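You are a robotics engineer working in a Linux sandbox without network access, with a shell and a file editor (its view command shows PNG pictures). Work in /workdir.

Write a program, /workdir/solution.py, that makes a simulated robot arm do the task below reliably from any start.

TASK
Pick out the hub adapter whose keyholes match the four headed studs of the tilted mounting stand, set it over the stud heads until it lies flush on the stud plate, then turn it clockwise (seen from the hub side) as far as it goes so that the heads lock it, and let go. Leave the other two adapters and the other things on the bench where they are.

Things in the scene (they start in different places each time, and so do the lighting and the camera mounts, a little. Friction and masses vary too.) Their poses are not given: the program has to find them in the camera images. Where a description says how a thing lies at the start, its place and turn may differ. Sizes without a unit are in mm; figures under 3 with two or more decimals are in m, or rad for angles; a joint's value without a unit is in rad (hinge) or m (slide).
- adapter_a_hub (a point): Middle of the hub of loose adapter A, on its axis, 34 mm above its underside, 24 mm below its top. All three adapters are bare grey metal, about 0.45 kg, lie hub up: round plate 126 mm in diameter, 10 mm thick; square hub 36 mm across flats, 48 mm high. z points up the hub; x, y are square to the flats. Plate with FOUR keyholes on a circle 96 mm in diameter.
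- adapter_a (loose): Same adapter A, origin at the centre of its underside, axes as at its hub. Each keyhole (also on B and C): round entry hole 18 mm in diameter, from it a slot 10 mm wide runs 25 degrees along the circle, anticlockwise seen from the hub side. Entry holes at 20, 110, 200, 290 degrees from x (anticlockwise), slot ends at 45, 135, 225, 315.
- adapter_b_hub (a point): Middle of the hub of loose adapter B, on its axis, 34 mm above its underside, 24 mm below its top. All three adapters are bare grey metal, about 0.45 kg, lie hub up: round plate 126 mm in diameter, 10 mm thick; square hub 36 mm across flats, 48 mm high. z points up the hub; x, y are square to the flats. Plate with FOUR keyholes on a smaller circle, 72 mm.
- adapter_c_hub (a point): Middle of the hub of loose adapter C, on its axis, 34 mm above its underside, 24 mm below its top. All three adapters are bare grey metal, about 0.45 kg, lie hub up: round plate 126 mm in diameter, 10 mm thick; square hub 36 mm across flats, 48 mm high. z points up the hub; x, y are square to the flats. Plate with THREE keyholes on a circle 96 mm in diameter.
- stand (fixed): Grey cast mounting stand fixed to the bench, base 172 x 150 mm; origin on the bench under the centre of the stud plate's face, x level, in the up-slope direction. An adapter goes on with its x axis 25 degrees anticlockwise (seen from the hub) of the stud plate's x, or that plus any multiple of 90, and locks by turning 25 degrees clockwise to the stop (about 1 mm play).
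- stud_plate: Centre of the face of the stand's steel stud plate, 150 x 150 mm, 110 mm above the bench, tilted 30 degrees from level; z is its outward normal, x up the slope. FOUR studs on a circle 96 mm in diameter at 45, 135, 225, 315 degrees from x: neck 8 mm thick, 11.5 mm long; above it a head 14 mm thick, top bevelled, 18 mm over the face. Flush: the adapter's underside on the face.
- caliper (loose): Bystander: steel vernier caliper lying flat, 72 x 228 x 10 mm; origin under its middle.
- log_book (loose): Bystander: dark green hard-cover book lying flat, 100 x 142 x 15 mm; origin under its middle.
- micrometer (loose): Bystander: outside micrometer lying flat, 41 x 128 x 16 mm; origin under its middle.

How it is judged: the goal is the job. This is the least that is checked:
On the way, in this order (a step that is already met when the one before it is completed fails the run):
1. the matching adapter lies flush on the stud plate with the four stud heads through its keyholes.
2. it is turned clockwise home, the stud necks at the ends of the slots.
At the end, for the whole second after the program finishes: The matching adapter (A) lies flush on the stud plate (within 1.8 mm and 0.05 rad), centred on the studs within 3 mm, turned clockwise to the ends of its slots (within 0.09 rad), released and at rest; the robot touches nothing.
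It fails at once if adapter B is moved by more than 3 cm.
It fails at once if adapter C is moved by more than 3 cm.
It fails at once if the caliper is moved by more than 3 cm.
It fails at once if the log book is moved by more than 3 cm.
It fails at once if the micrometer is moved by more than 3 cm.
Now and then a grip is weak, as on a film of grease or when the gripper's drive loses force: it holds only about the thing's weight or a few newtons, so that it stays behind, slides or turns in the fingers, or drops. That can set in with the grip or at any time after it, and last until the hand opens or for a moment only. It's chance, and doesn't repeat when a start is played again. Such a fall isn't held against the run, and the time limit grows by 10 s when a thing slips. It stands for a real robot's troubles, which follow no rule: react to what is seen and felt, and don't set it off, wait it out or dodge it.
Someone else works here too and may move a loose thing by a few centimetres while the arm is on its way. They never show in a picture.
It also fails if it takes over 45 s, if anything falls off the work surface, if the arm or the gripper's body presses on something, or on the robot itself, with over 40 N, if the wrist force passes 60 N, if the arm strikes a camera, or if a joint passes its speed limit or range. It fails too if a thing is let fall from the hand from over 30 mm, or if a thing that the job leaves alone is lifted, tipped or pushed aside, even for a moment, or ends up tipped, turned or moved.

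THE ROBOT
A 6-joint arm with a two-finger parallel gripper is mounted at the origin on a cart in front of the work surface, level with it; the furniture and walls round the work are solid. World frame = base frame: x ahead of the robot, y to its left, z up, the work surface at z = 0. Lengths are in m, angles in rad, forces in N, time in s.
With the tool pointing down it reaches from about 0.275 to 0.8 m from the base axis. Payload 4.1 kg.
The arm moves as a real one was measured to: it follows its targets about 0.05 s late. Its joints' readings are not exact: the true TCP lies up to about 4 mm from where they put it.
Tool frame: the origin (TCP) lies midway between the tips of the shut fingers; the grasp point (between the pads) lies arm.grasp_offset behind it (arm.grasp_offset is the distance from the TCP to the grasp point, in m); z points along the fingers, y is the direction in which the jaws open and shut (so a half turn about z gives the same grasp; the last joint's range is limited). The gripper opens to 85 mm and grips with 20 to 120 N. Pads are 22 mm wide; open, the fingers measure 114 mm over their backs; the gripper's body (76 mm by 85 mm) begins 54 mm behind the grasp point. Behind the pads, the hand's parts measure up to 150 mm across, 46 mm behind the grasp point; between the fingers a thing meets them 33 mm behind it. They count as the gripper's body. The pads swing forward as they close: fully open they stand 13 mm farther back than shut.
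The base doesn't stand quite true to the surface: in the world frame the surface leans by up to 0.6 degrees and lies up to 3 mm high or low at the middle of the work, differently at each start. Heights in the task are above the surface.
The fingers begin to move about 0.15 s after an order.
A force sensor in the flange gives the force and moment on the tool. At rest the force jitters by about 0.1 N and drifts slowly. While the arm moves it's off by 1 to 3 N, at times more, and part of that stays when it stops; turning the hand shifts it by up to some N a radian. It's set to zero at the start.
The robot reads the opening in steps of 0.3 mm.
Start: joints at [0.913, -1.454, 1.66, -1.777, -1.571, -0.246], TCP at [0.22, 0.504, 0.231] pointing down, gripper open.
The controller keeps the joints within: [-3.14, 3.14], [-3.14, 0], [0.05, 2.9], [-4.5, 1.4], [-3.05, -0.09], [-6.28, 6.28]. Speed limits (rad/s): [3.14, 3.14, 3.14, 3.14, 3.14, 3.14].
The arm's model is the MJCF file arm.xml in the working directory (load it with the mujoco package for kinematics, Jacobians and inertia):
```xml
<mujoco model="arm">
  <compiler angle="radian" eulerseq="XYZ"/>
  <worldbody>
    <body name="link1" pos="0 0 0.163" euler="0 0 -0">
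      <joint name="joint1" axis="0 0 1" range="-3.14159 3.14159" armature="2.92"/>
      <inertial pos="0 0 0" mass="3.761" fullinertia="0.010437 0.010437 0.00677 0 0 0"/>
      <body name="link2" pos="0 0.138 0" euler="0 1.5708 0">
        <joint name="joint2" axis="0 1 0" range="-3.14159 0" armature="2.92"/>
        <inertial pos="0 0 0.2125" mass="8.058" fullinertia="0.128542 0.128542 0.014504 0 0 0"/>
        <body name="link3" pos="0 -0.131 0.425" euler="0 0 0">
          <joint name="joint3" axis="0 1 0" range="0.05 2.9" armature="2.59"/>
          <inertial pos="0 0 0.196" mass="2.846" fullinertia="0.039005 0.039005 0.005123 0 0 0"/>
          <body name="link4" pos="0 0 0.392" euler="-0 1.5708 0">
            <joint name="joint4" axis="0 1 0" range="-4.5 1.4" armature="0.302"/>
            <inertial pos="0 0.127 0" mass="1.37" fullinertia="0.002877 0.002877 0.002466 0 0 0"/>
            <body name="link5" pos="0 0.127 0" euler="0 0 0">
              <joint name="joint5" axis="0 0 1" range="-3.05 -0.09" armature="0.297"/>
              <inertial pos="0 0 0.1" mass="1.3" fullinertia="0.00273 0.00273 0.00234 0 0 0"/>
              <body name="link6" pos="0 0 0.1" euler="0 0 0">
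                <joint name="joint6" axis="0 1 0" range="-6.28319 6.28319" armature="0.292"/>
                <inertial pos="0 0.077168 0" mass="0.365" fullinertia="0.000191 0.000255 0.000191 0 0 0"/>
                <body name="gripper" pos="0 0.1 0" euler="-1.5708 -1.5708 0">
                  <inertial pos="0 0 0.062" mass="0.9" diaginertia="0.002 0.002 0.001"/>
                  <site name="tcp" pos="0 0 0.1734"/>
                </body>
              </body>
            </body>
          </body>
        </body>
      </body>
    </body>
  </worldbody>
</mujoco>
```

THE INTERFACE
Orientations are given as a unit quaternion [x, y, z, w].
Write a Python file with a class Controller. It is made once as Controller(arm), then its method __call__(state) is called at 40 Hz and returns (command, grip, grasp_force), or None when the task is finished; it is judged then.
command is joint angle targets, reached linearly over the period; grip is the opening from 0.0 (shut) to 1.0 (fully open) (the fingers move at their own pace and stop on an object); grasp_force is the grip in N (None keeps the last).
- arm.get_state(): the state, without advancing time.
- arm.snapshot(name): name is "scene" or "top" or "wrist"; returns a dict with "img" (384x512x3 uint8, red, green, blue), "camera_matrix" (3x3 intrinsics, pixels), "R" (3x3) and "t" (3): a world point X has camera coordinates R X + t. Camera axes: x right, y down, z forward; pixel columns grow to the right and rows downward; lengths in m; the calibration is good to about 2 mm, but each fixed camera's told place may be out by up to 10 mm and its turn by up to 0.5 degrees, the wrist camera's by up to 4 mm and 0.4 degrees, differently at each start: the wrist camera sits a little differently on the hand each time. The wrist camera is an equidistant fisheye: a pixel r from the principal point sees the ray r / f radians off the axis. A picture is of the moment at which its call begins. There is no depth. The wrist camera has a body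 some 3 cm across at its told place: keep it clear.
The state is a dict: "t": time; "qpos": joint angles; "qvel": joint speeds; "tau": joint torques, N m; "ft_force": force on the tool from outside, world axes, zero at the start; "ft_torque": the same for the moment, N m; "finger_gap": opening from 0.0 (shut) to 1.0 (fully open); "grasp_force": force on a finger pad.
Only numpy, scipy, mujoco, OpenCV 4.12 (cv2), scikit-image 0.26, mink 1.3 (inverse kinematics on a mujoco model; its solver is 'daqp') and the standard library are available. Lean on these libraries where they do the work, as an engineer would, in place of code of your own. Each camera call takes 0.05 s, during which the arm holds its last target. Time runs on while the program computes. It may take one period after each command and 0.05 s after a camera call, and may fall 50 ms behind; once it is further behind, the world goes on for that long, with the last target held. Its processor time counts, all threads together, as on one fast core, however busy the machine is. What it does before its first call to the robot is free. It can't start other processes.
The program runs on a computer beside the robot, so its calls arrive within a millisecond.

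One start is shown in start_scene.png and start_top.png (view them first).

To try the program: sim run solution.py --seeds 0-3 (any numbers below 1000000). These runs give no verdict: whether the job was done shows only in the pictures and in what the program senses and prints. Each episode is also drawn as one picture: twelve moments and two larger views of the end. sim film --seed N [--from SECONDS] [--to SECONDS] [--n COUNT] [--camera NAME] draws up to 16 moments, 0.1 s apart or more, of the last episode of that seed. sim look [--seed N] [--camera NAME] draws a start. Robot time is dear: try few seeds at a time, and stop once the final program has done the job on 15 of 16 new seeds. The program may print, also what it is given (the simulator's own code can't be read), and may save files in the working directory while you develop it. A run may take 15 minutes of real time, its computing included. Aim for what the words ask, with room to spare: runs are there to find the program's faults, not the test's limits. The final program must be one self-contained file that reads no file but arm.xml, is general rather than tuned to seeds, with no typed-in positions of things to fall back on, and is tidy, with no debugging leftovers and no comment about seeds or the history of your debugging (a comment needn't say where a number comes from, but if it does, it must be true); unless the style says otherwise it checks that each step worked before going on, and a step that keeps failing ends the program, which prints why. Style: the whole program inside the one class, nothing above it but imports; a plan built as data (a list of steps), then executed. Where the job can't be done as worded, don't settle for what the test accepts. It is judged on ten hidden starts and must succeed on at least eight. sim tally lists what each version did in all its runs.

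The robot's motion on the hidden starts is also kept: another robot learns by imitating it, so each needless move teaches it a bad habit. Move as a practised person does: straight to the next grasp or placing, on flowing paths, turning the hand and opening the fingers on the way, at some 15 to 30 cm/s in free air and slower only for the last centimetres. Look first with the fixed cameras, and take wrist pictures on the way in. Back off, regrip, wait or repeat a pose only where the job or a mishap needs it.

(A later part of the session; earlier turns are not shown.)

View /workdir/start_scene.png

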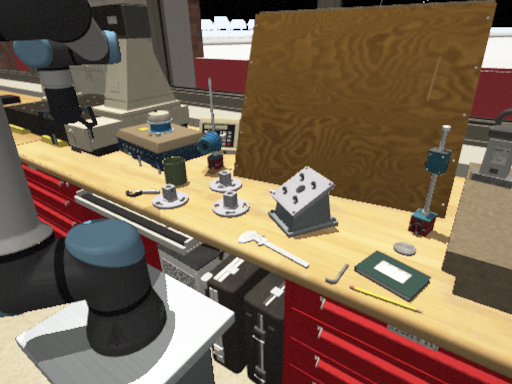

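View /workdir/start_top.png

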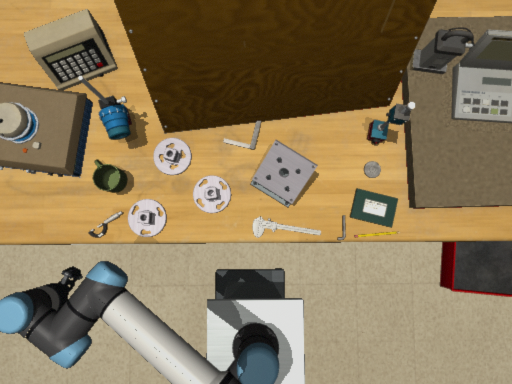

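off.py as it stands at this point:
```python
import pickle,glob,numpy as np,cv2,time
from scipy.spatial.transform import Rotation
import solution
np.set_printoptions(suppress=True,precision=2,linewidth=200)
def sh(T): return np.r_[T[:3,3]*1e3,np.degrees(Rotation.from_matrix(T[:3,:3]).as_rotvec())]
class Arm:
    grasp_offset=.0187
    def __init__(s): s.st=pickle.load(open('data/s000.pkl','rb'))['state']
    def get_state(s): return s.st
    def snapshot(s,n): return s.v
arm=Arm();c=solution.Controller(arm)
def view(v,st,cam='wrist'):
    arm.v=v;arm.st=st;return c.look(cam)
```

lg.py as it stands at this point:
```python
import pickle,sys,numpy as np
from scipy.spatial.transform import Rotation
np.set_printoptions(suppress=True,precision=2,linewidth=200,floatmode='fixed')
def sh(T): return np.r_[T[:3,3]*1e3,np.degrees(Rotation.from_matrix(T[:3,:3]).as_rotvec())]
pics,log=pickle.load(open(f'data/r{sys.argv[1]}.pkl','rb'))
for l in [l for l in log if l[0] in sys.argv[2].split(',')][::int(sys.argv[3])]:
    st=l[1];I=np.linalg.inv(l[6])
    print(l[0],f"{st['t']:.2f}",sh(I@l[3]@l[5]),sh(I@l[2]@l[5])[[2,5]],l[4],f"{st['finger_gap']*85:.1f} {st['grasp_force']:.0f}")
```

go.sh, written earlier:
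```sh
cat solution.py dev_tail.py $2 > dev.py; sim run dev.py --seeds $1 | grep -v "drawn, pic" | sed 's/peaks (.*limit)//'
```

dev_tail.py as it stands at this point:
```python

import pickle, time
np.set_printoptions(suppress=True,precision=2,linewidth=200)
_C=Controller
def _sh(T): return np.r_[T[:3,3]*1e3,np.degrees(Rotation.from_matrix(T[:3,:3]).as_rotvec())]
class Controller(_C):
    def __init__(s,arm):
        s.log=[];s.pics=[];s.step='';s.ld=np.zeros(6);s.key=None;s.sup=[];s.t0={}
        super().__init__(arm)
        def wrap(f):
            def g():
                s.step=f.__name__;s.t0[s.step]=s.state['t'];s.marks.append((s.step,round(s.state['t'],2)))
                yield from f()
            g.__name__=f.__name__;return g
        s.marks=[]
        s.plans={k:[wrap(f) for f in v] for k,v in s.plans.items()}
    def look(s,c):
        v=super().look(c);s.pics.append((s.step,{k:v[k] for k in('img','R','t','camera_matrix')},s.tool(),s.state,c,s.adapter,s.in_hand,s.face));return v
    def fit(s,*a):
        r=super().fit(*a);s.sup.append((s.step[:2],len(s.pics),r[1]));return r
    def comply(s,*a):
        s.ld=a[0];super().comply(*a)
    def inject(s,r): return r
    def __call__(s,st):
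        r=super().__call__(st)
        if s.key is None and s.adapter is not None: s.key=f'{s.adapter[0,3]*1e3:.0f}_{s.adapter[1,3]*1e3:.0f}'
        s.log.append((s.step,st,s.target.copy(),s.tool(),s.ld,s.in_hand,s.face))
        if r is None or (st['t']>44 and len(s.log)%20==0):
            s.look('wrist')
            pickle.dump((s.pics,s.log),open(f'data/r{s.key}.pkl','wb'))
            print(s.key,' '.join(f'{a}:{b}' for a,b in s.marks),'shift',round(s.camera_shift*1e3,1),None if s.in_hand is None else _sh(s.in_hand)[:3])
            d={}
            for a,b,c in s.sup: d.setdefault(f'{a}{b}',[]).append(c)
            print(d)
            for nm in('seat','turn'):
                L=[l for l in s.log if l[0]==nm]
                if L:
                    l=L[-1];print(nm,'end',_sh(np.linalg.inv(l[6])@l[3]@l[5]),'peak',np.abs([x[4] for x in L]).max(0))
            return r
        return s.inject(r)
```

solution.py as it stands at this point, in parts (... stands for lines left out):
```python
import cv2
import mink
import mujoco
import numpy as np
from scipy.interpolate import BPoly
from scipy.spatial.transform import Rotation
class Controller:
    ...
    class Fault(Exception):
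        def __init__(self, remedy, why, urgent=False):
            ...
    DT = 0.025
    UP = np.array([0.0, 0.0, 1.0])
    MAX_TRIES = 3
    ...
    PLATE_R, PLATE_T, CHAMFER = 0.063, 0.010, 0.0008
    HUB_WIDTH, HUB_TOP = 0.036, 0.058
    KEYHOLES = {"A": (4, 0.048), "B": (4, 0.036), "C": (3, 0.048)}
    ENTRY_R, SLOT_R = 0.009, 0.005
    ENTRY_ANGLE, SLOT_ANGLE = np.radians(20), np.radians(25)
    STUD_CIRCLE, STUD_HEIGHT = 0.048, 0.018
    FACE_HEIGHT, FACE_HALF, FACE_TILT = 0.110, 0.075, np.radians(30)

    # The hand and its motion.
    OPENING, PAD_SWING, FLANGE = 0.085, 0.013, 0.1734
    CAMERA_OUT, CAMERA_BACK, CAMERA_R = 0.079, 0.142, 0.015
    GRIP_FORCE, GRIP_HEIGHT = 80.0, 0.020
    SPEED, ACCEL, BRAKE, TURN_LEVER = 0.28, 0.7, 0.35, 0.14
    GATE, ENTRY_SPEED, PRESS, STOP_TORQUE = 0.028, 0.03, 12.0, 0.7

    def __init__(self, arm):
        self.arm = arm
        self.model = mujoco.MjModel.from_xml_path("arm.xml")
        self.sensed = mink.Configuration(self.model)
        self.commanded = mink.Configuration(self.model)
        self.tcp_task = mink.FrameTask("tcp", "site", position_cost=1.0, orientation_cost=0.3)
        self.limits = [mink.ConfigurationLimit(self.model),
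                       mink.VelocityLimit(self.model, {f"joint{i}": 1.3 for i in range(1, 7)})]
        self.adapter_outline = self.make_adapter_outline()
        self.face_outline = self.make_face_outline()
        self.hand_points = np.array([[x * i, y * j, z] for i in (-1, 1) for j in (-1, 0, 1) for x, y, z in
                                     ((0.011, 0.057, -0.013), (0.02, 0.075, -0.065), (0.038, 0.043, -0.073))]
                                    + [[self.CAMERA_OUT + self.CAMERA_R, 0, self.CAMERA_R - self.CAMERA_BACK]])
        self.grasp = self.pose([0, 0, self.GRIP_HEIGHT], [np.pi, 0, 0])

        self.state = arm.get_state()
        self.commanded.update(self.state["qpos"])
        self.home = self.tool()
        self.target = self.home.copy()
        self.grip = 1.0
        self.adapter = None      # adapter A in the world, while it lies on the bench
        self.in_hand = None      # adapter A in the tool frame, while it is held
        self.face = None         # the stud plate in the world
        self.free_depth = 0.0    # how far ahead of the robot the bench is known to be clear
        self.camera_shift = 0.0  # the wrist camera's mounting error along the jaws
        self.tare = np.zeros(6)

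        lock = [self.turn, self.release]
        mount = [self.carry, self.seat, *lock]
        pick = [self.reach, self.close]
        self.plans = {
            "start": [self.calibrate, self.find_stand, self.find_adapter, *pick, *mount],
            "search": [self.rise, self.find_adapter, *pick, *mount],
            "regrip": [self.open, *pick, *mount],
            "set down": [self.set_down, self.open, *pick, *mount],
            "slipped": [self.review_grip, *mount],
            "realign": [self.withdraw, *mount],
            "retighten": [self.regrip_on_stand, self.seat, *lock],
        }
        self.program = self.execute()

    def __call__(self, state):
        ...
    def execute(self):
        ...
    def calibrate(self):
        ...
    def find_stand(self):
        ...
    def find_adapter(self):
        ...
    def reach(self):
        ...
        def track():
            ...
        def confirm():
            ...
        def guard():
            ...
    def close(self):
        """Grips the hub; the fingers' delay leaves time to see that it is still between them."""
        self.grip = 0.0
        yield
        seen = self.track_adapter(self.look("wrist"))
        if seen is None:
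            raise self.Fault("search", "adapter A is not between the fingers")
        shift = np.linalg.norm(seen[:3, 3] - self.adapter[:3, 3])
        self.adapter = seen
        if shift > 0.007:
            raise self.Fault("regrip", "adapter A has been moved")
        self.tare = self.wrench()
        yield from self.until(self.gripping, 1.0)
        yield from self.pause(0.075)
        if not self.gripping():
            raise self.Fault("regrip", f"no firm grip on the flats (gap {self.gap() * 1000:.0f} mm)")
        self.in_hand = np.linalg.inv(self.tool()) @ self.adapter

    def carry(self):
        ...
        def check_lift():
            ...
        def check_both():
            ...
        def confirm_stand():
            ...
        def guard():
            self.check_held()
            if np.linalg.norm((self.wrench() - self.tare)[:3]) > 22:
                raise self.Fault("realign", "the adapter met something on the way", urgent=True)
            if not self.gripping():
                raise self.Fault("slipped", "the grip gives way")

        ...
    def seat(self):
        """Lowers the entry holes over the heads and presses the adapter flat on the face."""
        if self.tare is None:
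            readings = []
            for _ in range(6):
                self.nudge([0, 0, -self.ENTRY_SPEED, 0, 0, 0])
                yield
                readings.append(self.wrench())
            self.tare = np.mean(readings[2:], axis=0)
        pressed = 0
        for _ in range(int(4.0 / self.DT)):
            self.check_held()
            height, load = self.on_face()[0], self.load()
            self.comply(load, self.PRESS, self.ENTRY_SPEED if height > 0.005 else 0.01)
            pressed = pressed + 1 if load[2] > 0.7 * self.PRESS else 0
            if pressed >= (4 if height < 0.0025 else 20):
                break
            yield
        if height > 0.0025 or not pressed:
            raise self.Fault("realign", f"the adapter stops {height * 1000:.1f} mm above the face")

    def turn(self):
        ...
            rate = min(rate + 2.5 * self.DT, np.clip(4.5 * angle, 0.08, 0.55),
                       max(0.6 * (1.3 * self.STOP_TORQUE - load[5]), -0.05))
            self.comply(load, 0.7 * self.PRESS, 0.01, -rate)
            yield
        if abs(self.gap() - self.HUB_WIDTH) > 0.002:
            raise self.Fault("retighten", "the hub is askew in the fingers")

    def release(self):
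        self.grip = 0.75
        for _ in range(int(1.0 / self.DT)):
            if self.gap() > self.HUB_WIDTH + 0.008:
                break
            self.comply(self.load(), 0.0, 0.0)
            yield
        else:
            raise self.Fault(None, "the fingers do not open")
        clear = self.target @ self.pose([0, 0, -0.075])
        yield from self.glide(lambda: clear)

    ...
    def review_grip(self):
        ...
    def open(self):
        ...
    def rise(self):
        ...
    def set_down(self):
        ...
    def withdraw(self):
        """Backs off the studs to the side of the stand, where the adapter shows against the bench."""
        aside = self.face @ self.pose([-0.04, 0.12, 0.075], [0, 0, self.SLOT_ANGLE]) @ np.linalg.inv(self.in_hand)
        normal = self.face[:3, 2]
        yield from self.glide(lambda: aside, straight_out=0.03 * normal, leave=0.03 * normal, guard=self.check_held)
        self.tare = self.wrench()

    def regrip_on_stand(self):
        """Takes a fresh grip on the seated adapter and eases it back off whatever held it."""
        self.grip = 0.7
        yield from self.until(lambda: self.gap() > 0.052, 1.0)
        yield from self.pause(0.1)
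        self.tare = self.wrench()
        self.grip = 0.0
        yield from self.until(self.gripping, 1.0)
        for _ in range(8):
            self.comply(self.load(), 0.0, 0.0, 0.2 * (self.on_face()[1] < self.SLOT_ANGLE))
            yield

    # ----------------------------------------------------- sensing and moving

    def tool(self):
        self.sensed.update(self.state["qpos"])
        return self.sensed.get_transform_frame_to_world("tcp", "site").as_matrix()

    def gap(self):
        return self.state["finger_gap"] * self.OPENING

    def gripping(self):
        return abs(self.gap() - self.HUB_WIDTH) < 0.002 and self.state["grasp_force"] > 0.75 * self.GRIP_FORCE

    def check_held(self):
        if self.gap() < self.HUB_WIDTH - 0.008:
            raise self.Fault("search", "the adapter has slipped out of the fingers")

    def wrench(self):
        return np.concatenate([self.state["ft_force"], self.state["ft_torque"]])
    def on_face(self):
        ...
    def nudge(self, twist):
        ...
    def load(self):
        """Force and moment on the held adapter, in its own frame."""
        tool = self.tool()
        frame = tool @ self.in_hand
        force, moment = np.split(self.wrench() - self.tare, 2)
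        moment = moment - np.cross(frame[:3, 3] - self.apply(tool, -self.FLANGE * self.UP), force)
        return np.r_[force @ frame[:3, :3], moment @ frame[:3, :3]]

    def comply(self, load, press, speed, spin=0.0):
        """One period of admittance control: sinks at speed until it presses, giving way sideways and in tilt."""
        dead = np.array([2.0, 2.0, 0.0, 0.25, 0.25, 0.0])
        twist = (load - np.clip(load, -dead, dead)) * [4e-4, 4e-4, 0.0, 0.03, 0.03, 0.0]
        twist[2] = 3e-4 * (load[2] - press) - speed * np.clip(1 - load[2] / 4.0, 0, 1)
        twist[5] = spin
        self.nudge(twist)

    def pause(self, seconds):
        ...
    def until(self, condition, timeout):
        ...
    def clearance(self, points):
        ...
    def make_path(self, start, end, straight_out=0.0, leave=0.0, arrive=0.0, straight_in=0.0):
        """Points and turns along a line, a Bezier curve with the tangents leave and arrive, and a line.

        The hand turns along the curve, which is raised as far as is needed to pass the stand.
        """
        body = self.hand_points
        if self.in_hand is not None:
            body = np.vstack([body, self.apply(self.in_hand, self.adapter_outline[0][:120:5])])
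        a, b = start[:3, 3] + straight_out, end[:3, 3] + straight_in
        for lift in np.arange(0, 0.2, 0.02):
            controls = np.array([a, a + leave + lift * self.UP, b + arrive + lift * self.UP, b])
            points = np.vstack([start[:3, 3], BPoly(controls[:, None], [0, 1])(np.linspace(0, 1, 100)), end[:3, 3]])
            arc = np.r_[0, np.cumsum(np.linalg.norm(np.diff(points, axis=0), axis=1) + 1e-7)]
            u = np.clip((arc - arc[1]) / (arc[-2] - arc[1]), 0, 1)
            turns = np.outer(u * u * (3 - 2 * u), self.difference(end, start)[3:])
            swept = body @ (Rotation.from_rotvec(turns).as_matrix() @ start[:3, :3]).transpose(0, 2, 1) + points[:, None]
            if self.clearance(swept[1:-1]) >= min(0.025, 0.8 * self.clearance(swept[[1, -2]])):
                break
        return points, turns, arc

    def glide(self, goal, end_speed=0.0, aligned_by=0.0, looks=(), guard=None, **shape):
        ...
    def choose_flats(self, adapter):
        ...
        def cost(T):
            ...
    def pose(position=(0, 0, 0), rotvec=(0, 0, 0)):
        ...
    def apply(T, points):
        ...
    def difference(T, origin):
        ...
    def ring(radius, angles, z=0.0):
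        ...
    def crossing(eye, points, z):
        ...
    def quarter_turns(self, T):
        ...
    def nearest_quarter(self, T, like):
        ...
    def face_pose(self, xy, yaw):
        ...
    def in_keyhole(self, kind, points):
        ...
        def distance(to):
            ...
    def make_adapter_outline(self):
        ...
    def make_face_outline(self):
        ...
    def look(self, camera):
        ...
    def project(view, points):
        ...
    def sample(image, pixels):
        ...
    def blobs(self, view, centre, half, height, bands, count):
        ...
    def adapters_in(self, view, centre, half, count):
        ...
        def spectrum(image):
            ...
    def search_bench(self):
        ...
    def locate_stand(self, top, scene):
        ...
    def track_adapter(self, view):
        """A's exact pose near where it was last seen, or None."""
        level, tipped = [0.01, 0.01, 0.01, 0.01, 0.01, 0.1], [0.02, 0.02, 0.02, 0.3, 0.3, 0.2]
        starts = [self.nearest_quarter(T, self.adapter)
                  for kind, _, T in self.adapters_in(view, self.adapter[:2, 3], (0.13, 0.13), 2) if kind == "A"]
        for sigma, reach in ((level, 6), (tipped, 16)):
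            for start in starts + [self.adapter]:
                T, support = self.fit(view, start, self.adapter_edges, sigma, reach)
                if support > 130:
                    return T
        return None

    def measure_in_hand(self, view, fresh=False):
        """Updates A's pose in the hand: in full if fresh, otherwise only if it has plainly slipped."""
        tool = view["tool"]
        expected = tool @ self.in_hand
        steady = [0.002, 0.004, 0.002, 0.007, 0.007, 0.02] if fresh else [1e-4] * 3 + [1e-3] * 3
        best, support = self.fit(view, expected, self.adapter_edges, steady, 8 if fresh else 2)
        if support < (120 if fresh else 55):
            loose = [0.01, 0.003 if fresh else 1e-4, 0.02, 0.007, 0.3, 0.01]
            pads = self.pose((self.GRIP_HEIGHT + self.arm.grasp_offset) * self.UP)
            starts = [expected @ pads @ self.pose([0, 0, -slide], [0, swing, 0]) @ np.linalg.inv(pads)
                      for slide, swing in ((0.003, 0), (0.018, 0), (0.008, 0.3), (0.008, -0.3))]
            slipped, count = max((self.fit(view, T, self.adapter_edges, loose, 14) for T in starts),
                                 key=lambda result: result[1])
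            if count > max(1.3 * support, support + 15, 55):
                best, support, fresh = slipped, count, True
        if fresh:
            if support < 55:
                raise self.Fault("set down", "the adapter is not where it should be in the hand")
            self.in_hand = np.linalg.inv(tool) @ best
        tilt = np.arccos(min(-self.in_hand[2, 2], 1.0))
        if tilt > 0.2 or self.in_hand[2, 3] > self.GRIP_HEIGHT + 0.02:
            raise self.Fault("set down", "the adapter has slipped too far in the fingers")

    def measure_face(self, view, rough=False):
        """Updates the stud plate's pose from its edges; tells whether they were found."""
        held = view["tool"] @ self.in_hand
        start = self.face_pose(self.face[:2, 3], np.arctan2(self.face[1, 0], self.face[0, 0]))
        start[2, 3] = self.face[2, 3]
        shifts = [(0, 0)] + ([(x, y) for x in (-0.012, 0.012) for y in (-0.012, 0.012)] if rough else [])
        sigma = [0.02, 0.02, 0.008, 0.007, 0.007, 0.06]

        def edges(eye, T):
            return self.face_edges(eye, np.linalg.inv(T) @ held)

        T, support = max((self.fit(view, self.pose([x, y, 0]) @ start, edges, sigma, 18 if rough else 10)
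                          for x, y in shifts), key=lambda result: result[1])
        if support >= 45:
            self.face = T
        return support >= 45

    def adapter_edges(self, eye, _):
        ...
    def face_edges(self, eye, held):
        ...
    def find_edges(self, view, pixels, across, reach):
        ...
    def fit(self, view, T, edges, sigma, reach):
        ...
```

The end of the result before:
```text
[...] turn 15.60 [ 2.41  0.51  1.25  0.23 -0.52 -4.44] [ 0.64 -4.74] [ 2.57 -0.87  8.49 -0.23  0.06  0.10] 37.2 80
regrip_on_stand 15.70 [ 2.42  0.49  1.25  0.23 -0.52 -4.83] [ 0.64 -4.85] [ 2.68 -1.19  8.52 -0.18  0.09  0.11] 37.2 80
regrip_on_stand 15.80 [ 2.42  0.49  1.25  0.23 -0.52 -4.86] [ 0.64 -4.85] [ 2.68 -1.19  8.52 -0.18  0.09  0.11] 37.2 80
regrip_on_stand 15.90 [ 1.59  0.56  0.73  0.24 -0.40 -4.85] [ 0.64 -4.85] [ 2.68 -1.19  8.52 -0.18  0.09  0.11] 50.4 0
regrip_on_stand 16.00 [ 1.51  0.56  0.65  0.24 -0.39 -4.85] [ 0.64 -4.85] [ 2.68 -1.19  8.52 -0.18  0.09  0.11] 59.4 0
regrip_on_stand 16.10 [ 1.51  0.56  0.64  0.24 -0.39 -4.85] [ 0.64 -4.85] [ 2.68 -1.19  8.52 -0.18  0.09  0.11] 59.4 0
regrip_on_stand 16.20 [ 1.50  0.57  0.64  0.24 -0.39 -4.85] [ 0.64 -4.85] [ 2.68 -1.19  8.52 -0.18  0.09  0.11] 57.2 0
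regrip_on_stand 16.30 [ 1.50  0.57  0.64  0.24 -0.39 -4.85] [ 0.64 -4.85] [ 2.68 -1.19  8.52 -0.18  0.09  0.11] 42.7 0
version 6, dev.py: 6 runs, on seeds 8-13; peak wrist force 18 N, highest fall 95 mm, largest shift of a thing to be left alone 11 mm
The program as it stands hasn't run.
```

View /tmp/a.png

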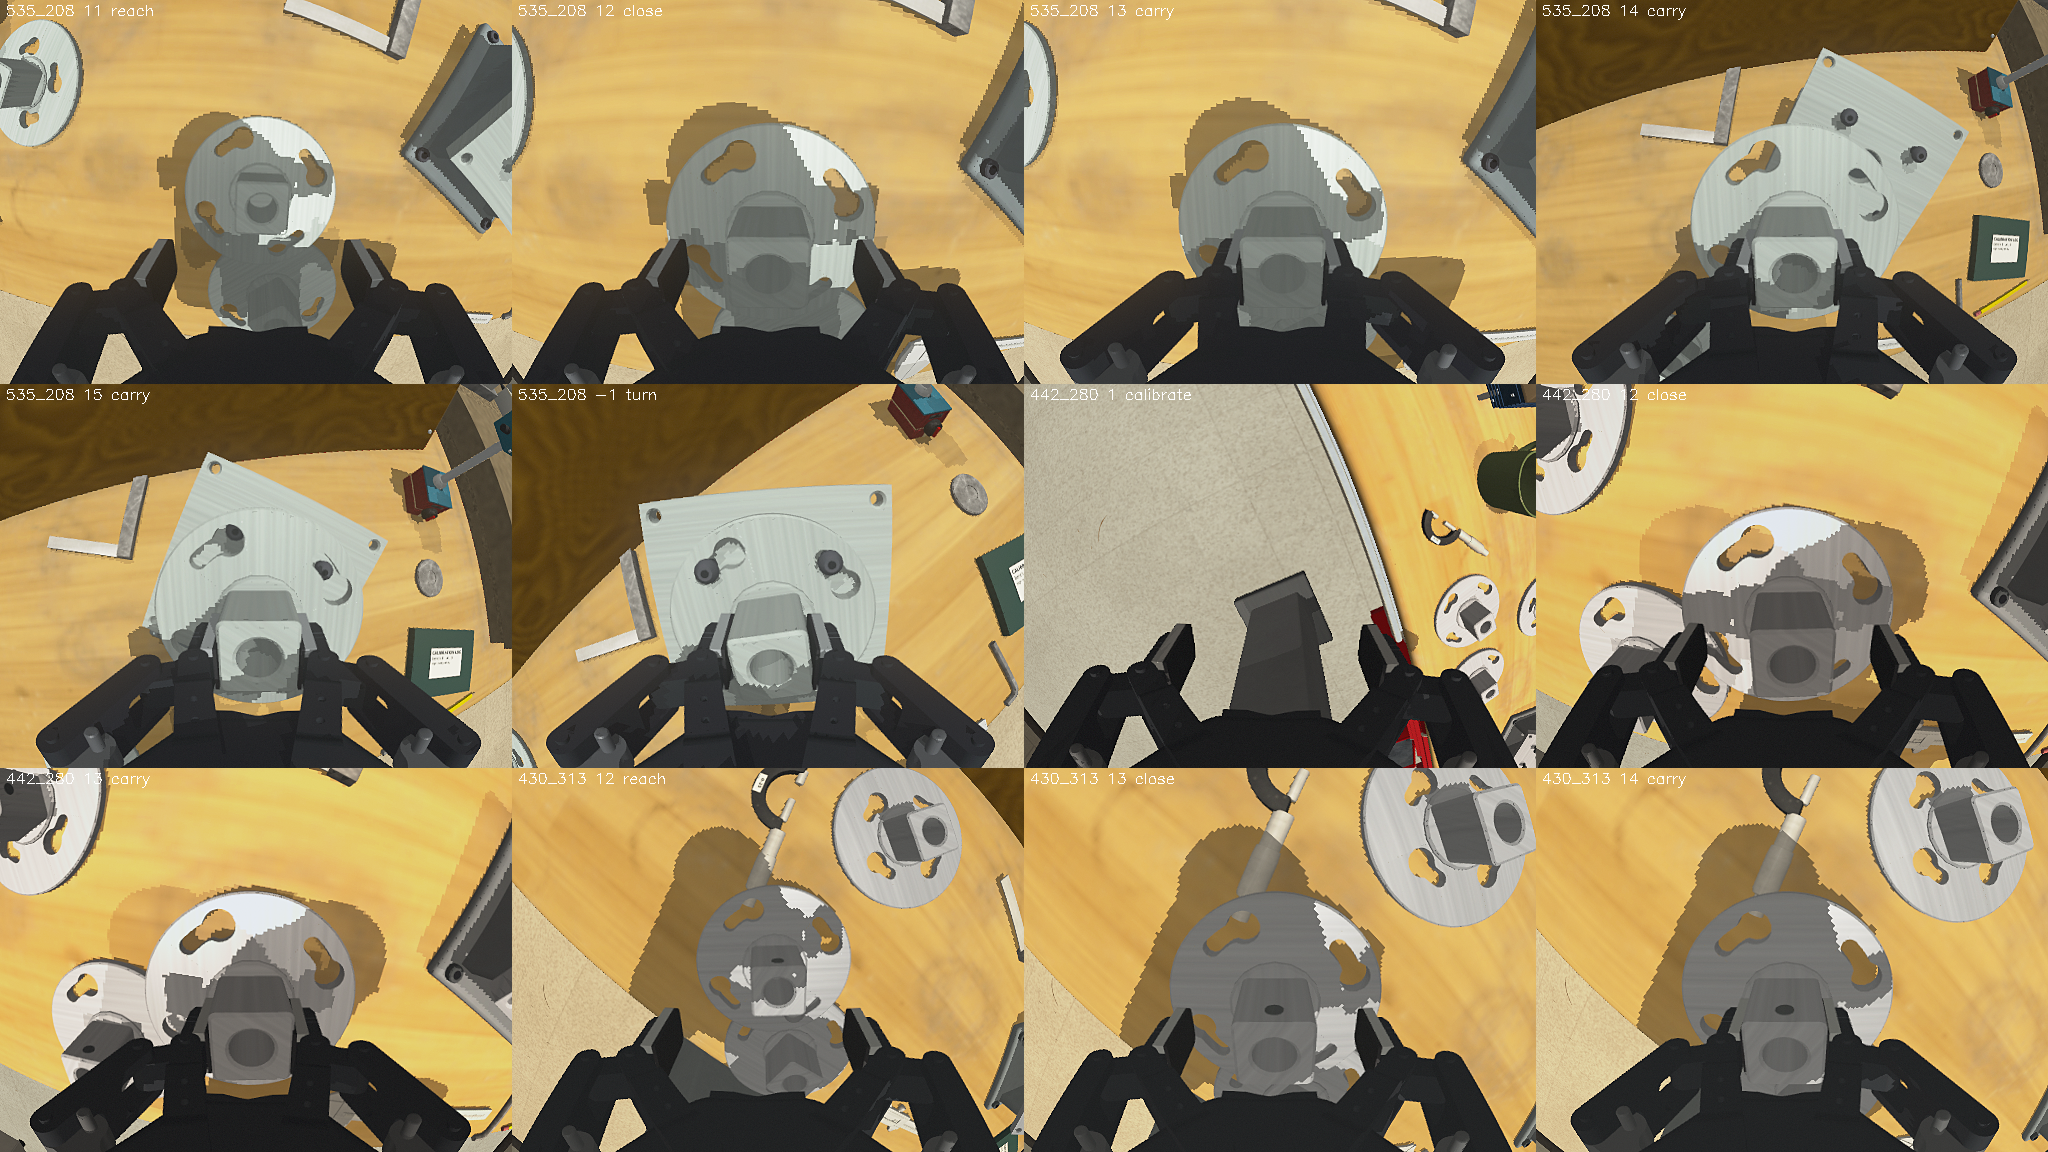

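```bash
cd /workdir; cat > t7.py <<'E'
from off import *
for f in sorted(glob.glob('data/r*')):
    pics,log=pickle.load(open(f,'rb'))
    L=[l for l in log if l[0]=='turn'][5:]
    if not L: continue
    W=np.array([np.r_[l[1]['ft_force']@l[3][:3,:3],l[1]['ft_torque']@l[3][:3,:3]] for l in L])
    d=W[4:]-W[:-4]
    a=np.linalg.lstsq(d[:,:3],d[:,3:5],rcond=None)[0]
    S=[l for l in log if l[0]=='seat'];w=lambda X:np.mean([np.r_[l[1]['ft_force'],l[1]['ft_torque']] for l in X],0)
    D=w(S[8:24])-w(log[-4:]);z=S[0][3][:3,2];arm_=np.cross(z,[0,0,-4.4])
    print(f,'dMy/dFx',a[0,1].round(3),'dMx/dFy',(-a[1,0]).round(3),'| weight',D[:3],'lever',(D[3:]@arm_/(arm_@arm_)).round(3))
    X=[l for l in log if l[0]=='carry'][8:]
    if f.endswith('568_175.pkl'):
        for l in X[::8]: print(l[3][:3,2],l[1]['ft_torque'])
pics,log=pickle.load(open('data/r535_208.pkl','rb'))
for i in (10,11,12,13):
    p=pics[i];v=view(p[1],p[3]);v['t']=p[1]['t'];P=p[5] if i<12 else p[2]@p[6]
    for sg in(.007,.02,.1):
        T,n=c.fit(v,P,c.adapter_edges,[.01,.01,.01,sg,sg,.1],8);print(i,sg,sh(np.linalg.inv(P)@T),n)
E
python t7.py
```

```text
data/r412_319.pkl dMy/dFx 0.203 dMx/dFy 0.046 | weight [ 0.27  1.47 -4.18] lever 0.264
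data/r430_313.pkl dMy/dFx 0.182 dMx/dFy 0.285 | weight [-0.6   0.76 -4.1 ] lever 0.255
data/r442_280.pkl dMy/dFx 0.254 dMx/dFy 0.079 | weight [-0.86 -1.42 -4.79] lever 0.307
data/r475_310.pkl dMy/dFx 0.134 dMx/dFy 0.154 | weight [ 0.46 -0.12 -4.69] lever 0.318
data/r478_241.pkl dMy/dFx 0.158 dMx/dFy 0.081 | weight [ 0.79  2.49 -4.99] lever 0.312
data/r481_121.pkl dMy/dFx 0.086 dMx/dFy 0.235 | weight [-0.17 -0.45 -5.53] lever 0.34
data/r523_298.pkl dMy/dFx 0.193 dMx/dFy 0.241 | weight [-0.27  0.61 -5.18] lever 0.3
data/r532_136.pkl dMy/dFx 0.012 dMx/dFy 0.253 | weight [-0.92 -0.58 -6.26] lever 0.35
data/r535_208.pkl dMy/dFx 0.215 dMx/dFy 0.241 | weight [  3.54  -2.35 -11.  ] lever 0.068
data/r535_49.pkl dMy/dFx 0.136 dMx/dFy 0.176 | weight [ 0.63  0.1  -4.93] lever 0.321
data/r547_226.pkl dMy/dFx 0.125 dMx/dFy 0.173 | weight [ 0.13 -0.36 -5.12] lever 0.329
data/r547_91.pkl dMy/dFx 0.137 dMx/dFy 0.178 | weight [ 0.94 -0.64 -2.86] lever 0.248
data/r568_175.pkl dMy/dFx 0.064 dMx/dFy 0.169 | weight [ 0.17  0.67 -5.14] lever 0.303
[ 0. -0. -1.] [-0.03 -0.01 -0.02]
[ 0.01 -0.   -1.  ] [ 0.39 -0.09 -0.01]
[ 0.03 -0.03 -1.  ] [0.1  0.05 0.  ]
[ 0.07 -0.08 -0.99] [ 0.21  0.19 -0.01]
[ 0.13 -0.13 -0.98] [ 0.36  0.38 -0.  ]
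[ 0.2  -0.17 -0.96] [ 0.5   0.59 -0.01]
[ 0.27 -0.2  -0.94] [0.61 0.82 0.  ]
[ 0.34 -0.23 -0.91] [ 0.66  1.05 -0.  ]
[ 0.4  -0.23 -0.89] [0.69 1.22 0.  ]
[ 0.43 -0.24 -0.87] [ 0.55  1.33 -0.07]
[ 0.44 -0.24 -0.87] [0.67 1.21 0.01]
data/r598_337.pkl dMy/dFx 0.064 dMx/dFy 0.238 | weight [ 0.59  0.5  -4.59] lever 0.3
10 0.007 [-0.7   1.84  8.83 -0.01  0.2  -1.6 ] 186
10 0.02 [-0.96  1.76  8.38 -0.38  3.03 -1.55] 212
10 0.1 [-1.06  1.75  7.85 -0.82  5.48 -1.6 ] 218
11 0.007 [-0.34  0.43 -0.88  0.04  0.11 -0.45] 134
11 0.02 [-0.6   0.31 -0.71 -0.46  3.48 -0.04] 174
11 0.1 [-0.68  0.28 -0.76 -0.81  4.42  0.08] 176
12 0.007 [ 0.07 -0.46 -0.61 -0.    0.18  0.19] 140
12 0.02 [-0.07 -0.53 -0.55 -0.26  2.29  0.47] 157
12 0.1 [-0.16 -0.53 -0.51 -0.28  3.36  0.47] 158
13 0.007 [ 0.32 -0.5   1.18  0.05  0.1  -0.11] 74
13 0.02 [ 0.26 -0.49  0.96  0.21  0.9  -0.  ] 77
13 0.1 [-0.22 -0.15  0.06  0.03  3.87  0.52] 95
```

```bash
cd /workdir; python - <<'E'
s=open('solution.py').read()
def rep(a,b):
    global s
    assert s.count(a)==1,a
    s=s.replace(a,b)
def between(a,b,new):
    global s
    i=s.index(a);j=s.index(b,i);s=s[:i]+new+s[j:]
rep("    OPENING, PAD_SWING, FLANGE = 0.085, 0.013, 0.1734\n","    OPENING, PAD_WIDTH, PAD_SWING = 0.085, 0.022, 0.013\n    SENSOR_BACK = 0.2734  # from the TCP to the point about which moments are read\n")
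rep("-self.FLANGE *","-self.SENSOR_BACK *")
rep("0.028, 0.03, 12.0, 0.7","0.028, 0.03, 15.0, 0.7")
rep("        self.tare = np.zeros(6)\n","        self.square_gap = None   # the finger gap with the pads flat on the hub\n        self.tare = np.zeros(6)\n")
rep('''        self.in_hand = np.linalg.inv(self.tool()) @ self.adapter
''','''        self.in_hand, self.square_gap = np.linalg.inv(self.tool()) @ self.adapter, self.gap()
''')
rep('''            "retighten":''','''            "reseat": [self.ease_back, self.seat, *lock],
            "retighten":''')
between("        pressed = 0\n","    def release",'''        pressed = flat = 0
        for _ in range(int(5.0 / self.DT)):
            self.check_held()
            height, load = self.on_face()[0], self.load()
            firm = load[2] > 0.6 * self.PRESS
            pressed += firm
            flat = flat + 1 if firm and np.hypot(*load[3:5]) < 0.035 * load[2] else 0
            if flat >= 3 and height < 0.003 or pressed * self.DT > (2.5 if height < 0.008 else 0.6):
                break
            self.comply(load, self.PRESS, self.ENTRY_SPEED if height > 0.005 else 0.01)
            yield
        if height > 0.003 or not pressed:
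            raise self.Fault("realign", f"the adapter stops {height * 1000:.1f} mm above the face")
        normal = (self.target @ self.in_hand)[:3, :3].T @ self.face[:3, 2]
        self.in_hand = self.in_hand @ self.pose(rotvec=np.cross(self.UP, normal))

    def turn(self):
        """Turns clockwise, pressing lightly, until the necks meet the ends of the slots."""
        rate, stalled = 0.0, 0
        while True:
            self.check_held()
            angle, load = self.on_face()[1] + self.skew(), self.load()
            if self.skew() > 0.2 or angle < -0.09:
                raise self.Fault("retighten", "the hub turns in the fingers")
            if load[5] > self.STOP_TORQUE and angle < 0.035:
                return
            stalled += load[5] > 0.6 * self.STOP_TORQUE
            if stalled * self.DT > 1.5:
                raise self.Fault("reseat" if self.gripping() else "retighten",
                                 f"the turn sticks {np.degrees(angle):.0f} degrees short of the stop")
            rate = min(rate + 2.5 * self.DT, np.clip(4.5 * angle, 0.08, 0.55),
                       max(0.6 * (1.3 * self.STOP_TORQUE - load[5]), -0.05))
            self.comply(load, 0.7 * self.PRESS, 0.01, spin=-rate, tilt_slack=0.45)
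            yield

''')
between("    def regrip_on_stand","    # ----------------------------------------------------- sensing",'''    def ease_back(self):
        """Turns back a little, off whatever stopped the turn."""
        for _ in range(12):
            self.comply(self.load(), 0.3 * self.PRESS, 0.01, spin=0.25 * (self.on_face()[1] < self.SLOT_ANGLE))
            yield

    def regrip_on_stand(self):
        """Opens, squares the hand to the hub of the seated adapter and grips again."""
        frame = self.target @ self.in_hand
        square = frame @ self.pose([0, 0, -min(self.on_face()[0], 0)], self.skew() * self.UP) @ np.linalg.inv(self.in_hand)
        self.grip = 0.7
        yield from self.until(lambda: self.gap() > 0.048, 1.0)
        yield from self.glide(lambda: square)
        self.grip = 0.0
        yield from self.pause(0.1)
        self.tare = self.wrench()
        yield from self.until(lambda: self.gap() < self.HUB_WIDTH + 0.004 and self.state["grasp_force"] > 10, 1.0)

''')
rep('''    def check_held(self):''','''    def skew(self):
        """The angle by which the hub has prised the pads apart."""
        return max(self.gap() - self.square_gap, 0.0) / self.PAD_WIDTH

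    def check_held(self):''')
between("    def comply(","    def pause",'''    def comply(self, load, press, speed, spin=0.0, tilt_slack=0.2):
        """One period of admittance control: sinks at speed until it presses, gives way sideways and rolls flat."""
        slack = np.array([2.0, 2.0, tilt_slack, tilt_slack])
        excess = load[[0, 1, 3, 4]] - np.clip(load[[0, 1, 3, 4]], -slack, slack)
        slide, roll = 4e-4 * excess[:2], np.clip(0.05 * excess[2:], -0.05, 0.05)
        sink = (3e-4 * (press - load[2]) + speed * np.clip(1 - load[2] / 4.0, 0, 1)
                + 0.7 * self.PLATE_R * np.linalg.norm(roll) * (load[2] < press))
        self.nudge([*slide, -sink, *roll, spin])

''')
between("            controls = np.array([a,","            points = np.vstack([start",'''            rises = lift * np.array([a[2] < self.FACE_HEIGHT, 1, 1, b[2] < self.FACE_HEIGHT])
            controls = np.array([a, a + leave, b + arrive, b]) + np.outer(rises, self.UP)
''')
rep("self.clearance(swept[1:-1]) >= min(0.025, 0.8 * self.clearance(swept[[1, -2]]))","self.clearance(swept[1:-1]) >= min(0.025, 0.9 * self.clearance(swept[[1, -2]]))")
between("        level, tipped =","    def measure_face",'''        level, tipped = [0.01, 0.01, 0.01, 0.01, 0.01, 0.1], [0.02, 0.02, 0.02, 0.3, 0.3, 0.2]
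        starts = [self.nearest_quarter(T, self.adapter)
                  for kind, _, T in self.adapters_in(view, self.adapter[:2, 3], (0.13, 0.13), 2) if kind == "A"]
        for start in starts + [self.adapter]:
            T, support = self.fit(view, start, self.adapter_edges, level, 6)
            leaning, count = self.fit(view, T, self.adapter_edges, tipped, 6 if support > 150 else 16)
            if count > support + 12:
                T, support = leaning, count
            if support > 110:
                return T
        return None

    def measure_in_hand(self, view, fresh=False):
        """Updates A's pose in the hand: in full if fresh, otherwise only if it has plainly slipped."""
        expected = view["tool"] @ self.in_hand
        steady = [0.002, 0.004, 0.002, 0.01, 0.02, 0.02] if fresh else [1e-4] * 3 + [1e-3] * 3
        best, support = self.fit(view, expected, self.adapter_edges, steady, 8 if fresh else 2)
        slips = [(0, 0)]
        if support < (120 if fresh else 55):
            slips += [(0.012, 0), (0.008, 0.3), (0.008, -0.3)]
        pads = self.pose((self.GRIP_HEIGHT + self.arm.grasp_offset) * self.UP)
        loose = [0.01, 0.003 if fresh else 1e-4, 0.02, 0.007, 0.3, 0.01]
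        starts = [expected @ pads @ self.pose([0, 0, -slide], [0, swing, 0]) @ np.linalg.inv(pads) for slide, swing in slips]
        slipped, count = max((self.fit(view, T, self.adapter_edges, loose, 14) for T in starts), key=lambda fit: fit[1])
        if count > max(support + 15, 55):
            best, support, fresh = slipped, count, True
        if fresh:
            if support < 55:
                raise self.Fault("set down", "the adapter is not where it should be in the hand")
            self.in_hand = np.linalg.inv(view["tool"]) @ best
        if -self.in_hand[2, 2] < np.cos(0.2) or self.in_hand[2, 3] > self.GRIP_HEIGHT + 0.02:
            raise self.Fault("set down", "the adapter has slipped too far in the fingers")

''')
rep("key=lambda result: result[1]","key=lambda fit: fit[1]")
rep('''        self.check_held()
        if not self.gripping() or''','''        yield from self.until(lambda: self.state["grasp_force"] > 1 or self.gap() < self.HUB_WIDTH - 0.008, 0.3)
        self.check_held()
        if not self.gripping() or''')
open('solution.py','w').write(s)
d=open('dev_tail.py').read()
d=d.replace("def comply(s,*a):","def comply(s,*a,**k):").replace("super().comply(*a)","super().comply(*a,**k)")
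open('dev_tail.py','w').write(d)
E
python t6.py
cat > i2.py <<'E'

_D=Controller
class Controller(_D):
    """test only: corrupts the in-hand estimate before seating"""
    def carry(s):
        k=int(s.key.split('_')[0]);first=not hasattr(s,'done');s.done=1
        f=s.measure_in_hand
        def m(v,fresh=False):
            f(v,fresh)
            if not fresh and first:
                e={478:([0,0,0],[0,.045,0]),547:([0,0,0],[.035,0,0]),475:([.004,0,0],[0,0,0])}[k];print('err',e)
                s.in_hand=s.in_hand@s.pose(*e)
        s.measure_in_hand=m
        try: yield from super().carry()
        finally: del s.measure_in_hand
E
bash go.sh 0-2 i2.py; python lg.py 478_241 seat,turn 4 | cut -c1-170|tail -28;  (cat inj.py; echo "WHEN=[.3,.16,.07]") > i1.py; bash go.sh 3-6 i1.py
```

```text
s 0 b 166 [  67.28 -107.97 -165.86] [ 542.67 -329.62    0.      0.      0.    141.27] [ 0.49 -0.16]
s 0 b 145 [ 101.73 -122.05 -185.75] [ 567.3  -395.05    0.      0.      0.     66.  ] [ 0.54 -0.18]
s 10 b 43 [-154.49  131.12  -37.82] [614.61  65.68   0.     0.     0.    70.  ] [ 0.58 -0.11]
s 0 b 98 [ 115.43   -6.21 -193.66] [ 614.2  -341.46    0.      0.      0.    138.36] [ 0.5  -0.18]
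s 0 b 166 [  56.04 -114.33 -159.37] [ 540.8  -347.21    0.      0.      0.    -56.11] [ 0.54 -0.18]
s 0 b 98 [  86.15 -107.34 -176.76] [ 604.06 -298.33    0.      0.      0.    -47.22] [ 0.56 -0.11]
s 3 b 88 [ 106.1  -127.26 -188.28] [ 626.96 -393.95    0.      0.      0.     -5.81] [ 0.5  -0.21]
s 0 b 153 [  63.56 -128.32 -163.71] [ 564.49 -399.72    0.      0.      0.     15.13] [ 0.56 -0.21]
s 16 b 136 [-163.13  130.72  -32.83] [527.92  84.     0.     0.     0.     5.23] [ 0.5  -0.09]
board stand hub reachhub t1 t2 zmax
[ 14.83 -19.32   0.    41.73  65.95   1.88   1.55 169.22] [ 43.   271.71  28.    61.    65.95   4.75   3.   271.71]
seed 0: ran (10.63 s, 0.08 s of it while the program computed)
  : {'wrist_N': 13.17, 'joint_speed': 0.24}
  printed:
    err ([0, 0, 0], [0, 0.045, 0])
    The adapter is locked on the stand.
    478_241 calibrate:0.0 find_stand:0.07 find_adapter:0.28 reach:0.28 close:2.68 carry:3.28 seat:5.63 turn:6.63 release:8.28 shift 0.6 [-0.1   0.11 20.26]
    {'re5': [222, 221], 're6': [230, 231], 'cl7': [181, 180], 'ca8': [153, 152], 'ca9': [56, 56, 105, 105, 105, 105, 76], 'ca10': [89]}
    seat end [-0.43 -0.04  0.54 -0.    0.05 25.02] peak [ 3.46  0.71 16.85  0.2   0.49  0.04]
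    turn end [-0.03  0.14  0.31  0.14  0.61 -1.  ] peak [ 3.98  7.3  19.32  0.69  1.11  0.59]
seed 1: ran (12.02 s, 0.07 s of it while the program computed)
  : {'wrist_N': 19.44, 'joint_speed': 0.23}
  printed:
    err ([0, 0, 0], [0.035, 0, 0])
    The adapter is locked on the stand.
    547_91 calibrate:0.0 find_stand:0.07 find_adapter:0.27 reach:0.27 close:3.19 carry:3.79 seat:6.02 turn:8.17 release:9.67 shift -3.1 [-0.09 -0.09 20.3 ]
    {'re5': [190, 191], 're6': [231, 230], 'cl7': [176, 176], 'ca8': [156, 156], 'ca9': [89, 93, 57, 58, 8, 57, 39], 'ca10': [73]}
    seat end [ 0.08  0.01 -0.78  1.18  0.26 25.01] peak [ 3.15  2.68 28.    1.16  0.28  0.12]
    turn end [-0.18  0.66 -0.72 -0.1  -0.21 -0.84] peak [ 4.61  5.57 14.78  0.66  0.68  0.67]
seed 2: ran (11.91 s, 0.06 s of it while the program computed)
  : {'wrist_N': 9.48, 'joint_speed': 0.25}; upsets: ['adapter_a was moved 19 mm at 1.4 s']
  printed:
    err ([0.004, 0, 0], [0, 0, 0])
    The adapter is locked on the stand.
    475_310 calibrate:0.0 find_stand:0.07 find_adapter:0.26 reach:0.26 close:2.66 carry:3.26 seat:6.06 turn:8.08 release:9.56 shift 0.0 [ 3.09  0.12 19.67]
    {'re5': [233, 238], 're6': [238, 237], 'cl7': [177, 173], 'ca8': [157, 156], 'ca9': [74, 74, 100, 100, 100, 100, 45], 'ca10': [85]}
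    seat end [ 1.43  0.93  0.3   0.06 -0.17 25.01] peak [ 9.69  2.48 14.38  0.23  0.43  0.05]
    turn end [ 2.9   0.96  0.13  0.02 -0.15 -0.8 ] peak [ 6.54  2.04 13.96  0.38  0.57  0.62]
3 run
seat 5.63 [-0.66 -0.13 28.38  0.09  0.09 25.03] [27.25 25.00] [0.00 0.00 0.00 0.00 0.00 0.00] 35.0 81
seat 5.73 [-0.64 -0.12 25.79 -0.01  0.10 25.03] [24.25 25.00] [0.00 0.00 0.00 0.00 0.00 0.00] 35.0 81
seat 5.83 [-0.62 -0.11 22.79 -0.01  0.09 25.03] [20.92 25.00] [-0.49  0.30 -0.21 -0.09 -0.13 -0.00] 35.0 81
seat 5.93 [-0.62 -0.13 19.37 -0.01  0.09 25.03] [17.47 25.00] [-0.20  0.47 -0.13 -0.15 -0.04 -0.01] 35.0 81
seat 6.03 [-0.63 -0.13 15.93 -0.01  0.09 25.03] [14.08 25.00] [-0.45  0.39 -0.12 -0.11 -0.11  0.01] 35.0 81
seat 6.13 [-0.62 -0.13 12.52 -0.01  0.09 25.03] [10.62 25.00] [-0.74 -0.08 -0.18  0.02 -0.21  0.01] 35.0 81
seat 6.23 [-0.63 -0.14  9.08 -0.01  0.09 25.03] [ 7.20 25.00] [-0.53 -0.28 -0.09  0.07 -0.15  0.00] 35.0 81
seat 6.33 [-0.62 -0.13  5.65 -0.01  0.09 25.03] [ 3.74 25.00] [-0.40  0.04  0.03 -0.00 -0.11 -0.00] 35.0 81
seat 6.43 [-0.69 -0.18  2.81 -0.02  0.10 25.03] [ 2.28 25.00] [-0.64 -0.05 -0.31  0.02 -0.17  0.00] 35.0 81
seat 6.53 [-0.65 -0.14  1.37 -0.01  0.09 25.03] [ 0.84 25.00] [-0.41 -0.25  0.01  0.06 -0.11  0.01] 35.0 81
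turn 6.63 [-0.33  0.03  0.50  0.01  0.02 25.02] [ 0.51 24.91] [-3.77 -0.51 19.32 -0.03  0.55  0.03] 35.0 84
turn 6.73 [-0.25  0.09  0.71  0.01  0.02 24.63] [ 0.60 23.66] [-1.19 -1.35 10.68 -0.01  0.33  0.07] 35.0 83
turn 6.83 [-0.10 -0.00  0.74 -0.00  0.01 22.88] [ 0.59 21.05] [-0.66 -1.89 10.19  0.06  0.25  0.07] 35.0 83
turn 6.93 [ 0.04  0.20  0.81  0.03 -0.01 20.14] [ 0.54 18.55] [1.65 2.92 6.63 0.13 0.27 0.24] 35.0 82
turn 7.03 [-0.50  0.84  0.65  0.12  0.05 18.01] [ 0.41 16.95] [1.81 6.93 6.97 0.31 0.60 0.54] 35.0 82
turn 7.13 [-0.37  0.54  0.48  0.04  0.06 16.46] [ 0.33 15.03] [ 0.63 -0.73 10.73  0.05  0.91  0.10] 35.0 83
turn 7.23 [-0.35  0.14  0.40 -0.04  0.19 14.18] [ 0.37 12.47] [-0.94 -2.26 11.17 -0.08  0.89  0.18] 35.0 83
turn 7.33 [-0.42  0.10  0.38 -0.06  0.33 11.64] [0.33 9.87] [-1.11 -3.07 10.18  0.24  0.75  0.14] 35.0 83
turn 7.43 [-0.35  0.10  0.37 -0.07  0.42  8.99] [0.32 7.12] [-0.57 -3.07 10.00  0.33  0.63  0.09] 35.0 83
turn 7.53 [-0.29  0.09  0.37 -0.08  0.46  6.20] [0.29 4.31] [-0.29 -2.88 10.03  0.37  0.56  0.08] 35.0 83
turn 7.63 [-0.26  0.09  0.35 -0.08  0.48  3.56] [0.24 2.28] [-0.08 -3.47 10.08  0.60  0.55  0.09] 35.0 83
turn 7.73 [-0.21  0.04  0.32 -0.05  0.51  1.88] [0.22 1.19] [-0.08 -3.28 10.43  0.53  0.52  0.08] 35.0 83
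turn 7.83 [-0.20 -0.01  0.31 -0.02  0.53  0.99] [0.19 0.61] [ 0.23 -3.67 10.80  0.61  0.60  0.08] 35.0 83
turn 7.93 [-0.22 -0.07  0.31  0.01  0.58  0.48] [0.19 0.15] [ 0.01 -3.15 10.24  0.45  0.50  0.05] 35.0 83
turn 8.03 [-0.20 -0.13  0.30  0.04  0.60  0.02] [ 0.17 -0.31] [ 0.13 -3.85 10.62  0.63  0.52  0.06] 35.0 83
turn 8.13 [-0.16 -0.11  0.31  0.08  0.61 -0.44] [ 0.13 -0.76] [ 1.47 -1.48  8.31  0.52  0.47  0.16] 35.0 83
turn 8.23 [-0.04  0.10  0.31  0.13  0.61 -0.89] [ 0.03 -1.22] [2.86 1.05 7.89 0.49 0.54 0.41] 35.0 83
seed 3: ran (21.47 s, 0.05 s of it while the program computed)
  : {'wrist_N': 10.91, 'joint_speed': 0.46}; upsets: ['adapter_a was moved 25 mm at 1.5 s']
  printed:
    inject 0.16 5.85
    Step 'carry': the grip gives way; going on with plan 'slipped'
    Step 'review_grip': the adapter has slipped out of the fingers; going on with plan 'search'
    The adapter is locked on the stand.
    568_175 calibrate:0.0 find_stand:0.07 find_adapter:0.25 reach:0.25 close:3.3 carry:3.9 review_grip:6.15 rise:6.33 find_adapter:6.95 reach:10.57 close:14.07 carry:14.68 seat:16.6 turn:17.65 release:19.12 shift -0.4 [ 0.24  0.19 20.46]
    {'re5': [264, 264], 're6': [247, 245], 'cl7': [181, 180], 'ca8': [151, 151], 'ca9': [74, 77, 88, 88, 88, 88, 88], 're13': [131, 176], 're14': [167, 204], 'cl15': [110, 164], 'ca16': [142, 142], 'ca17': [51, 47, 48, 48, 50, 97, 97, 97, 97, 97], 'ca18': [85]}
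    seat end [-0.24  0.04  0.12 -0.    0.01 25.  ] peak [ 2.69  1.4  14.26  0.3   0.46  0.03]
    turn end [-0.11 -0.2   0.17 -0.05 -0.02 -0.76] peak [ 3.52  4.13 13.2   0.29  0.56  0.63]
seed 4: ran (19.86 s, 0.06 s of it while the program computed)
  : {'wrist_N': 11.32, 'joint_speed': 0.4}
  printed:
    inject 0.16 5.3083
    Step 'carry': the grip gives way; going on with plan 'slipped'
    Step 'review_grip': the adapter has slipped out of the fingers; going on with plan 'search'
    The adapter is locked on the stand.
    532_136 calibrate:0.0 find_stand:0.07 find_adapter:0.26 reach:0.26 close:3.03 carry:3.63 review_grip:5.53 rise:5.78 find_adapter:6.41 reach:9.58 close:12.56 carry:13.16 seat:14.86 turn:15.98 release:17.51 shift -0.4 [-0.22 -0.15 21.23]
    {'re5': [207, 207], 're6': [231, 231], 'cl7': [176, 175], 'ca8': [152, 152], 'ca9': [75, 78, 110, 85, 56, 110, 110], 'ca10': [91], 're14': [221, 221], 're15': [191, 205], 'cl16': [130, 142], 'ca17': [113, 110, 110, 109, 109], 'ca18': [47, 61, 61, 61, 59, 119, 75, 119, 119, 119], 'ca19': [96]}
    seat end [-0.42  0.08 -0.63  0.02  0.05 25.02] peak [ 1.73  0.62 13.14  0.37  0.14  0.07]
    turn end [-0.15 -0.16 -0.9   0.42 -0.03 -0.71] peak [ 2.54  4.93 12.46  0.75  0.62  0.69]
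seed 5: ran (11.85 s)
  : {'wrist_N': 8.02, 'joint_speed': 0.2}
  printed:
    inject 0.16 5.55
    Step 'carry': the grip gives way; going on with plan 'slipped'
    Step 'review_grip': the grip needs renewing; going on with plan 'set down'
    Step 'set_down': the adapter has slipped out of the fingers; going on with plan 'search'
    Giving up in step 'find_adapter': adapter A does not lie hub up anywhere on the bench
    523_298 calibrate:0.0 find_stand:0.07 find_adapter:0.2 reach:0.2 close:2.58 carry:3.17 review_grip:5.85 set_down:5.92 rise:6.08 find_adapter:6.72 shift 0.5 None
    {'re5': [207, 206], 're6': [233, 232], 'cl7': [178, 174], 'ca8': [152, 152], 'ca9': [70, 70, 93, 93, 43, 93, 93]}
seed 6: ran (11.35 s)
  : {'wrist_N': 9.33, 'joint_speed': 0.2}
  printed:
    inject 0.16 5.2
    Step 'carry': the grip gives way; going on with plan 'slipped'
    Step 'review_grip': the adapter has slipped out of the fingers; going on with plan 'search'
    Giving up in step 'find_adapter': adapter A does not lie hub up anywhere on the bench
    412_319 calibrate:0.0 find_stand:0.07 find_adapter:0.2 reach:0.2 close:2.27 carry:2.88 review_grip:5.55 rise:5.67 find_adapter:6.3 shift 0.6 None
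    {'re5': [231, 231], 're6': [236, 235], 'cl7': [179, 177], 'ca8': [153, 153], 'ca9': [81, 81, 104, 104, 104, 104, 104]}
4 run
```

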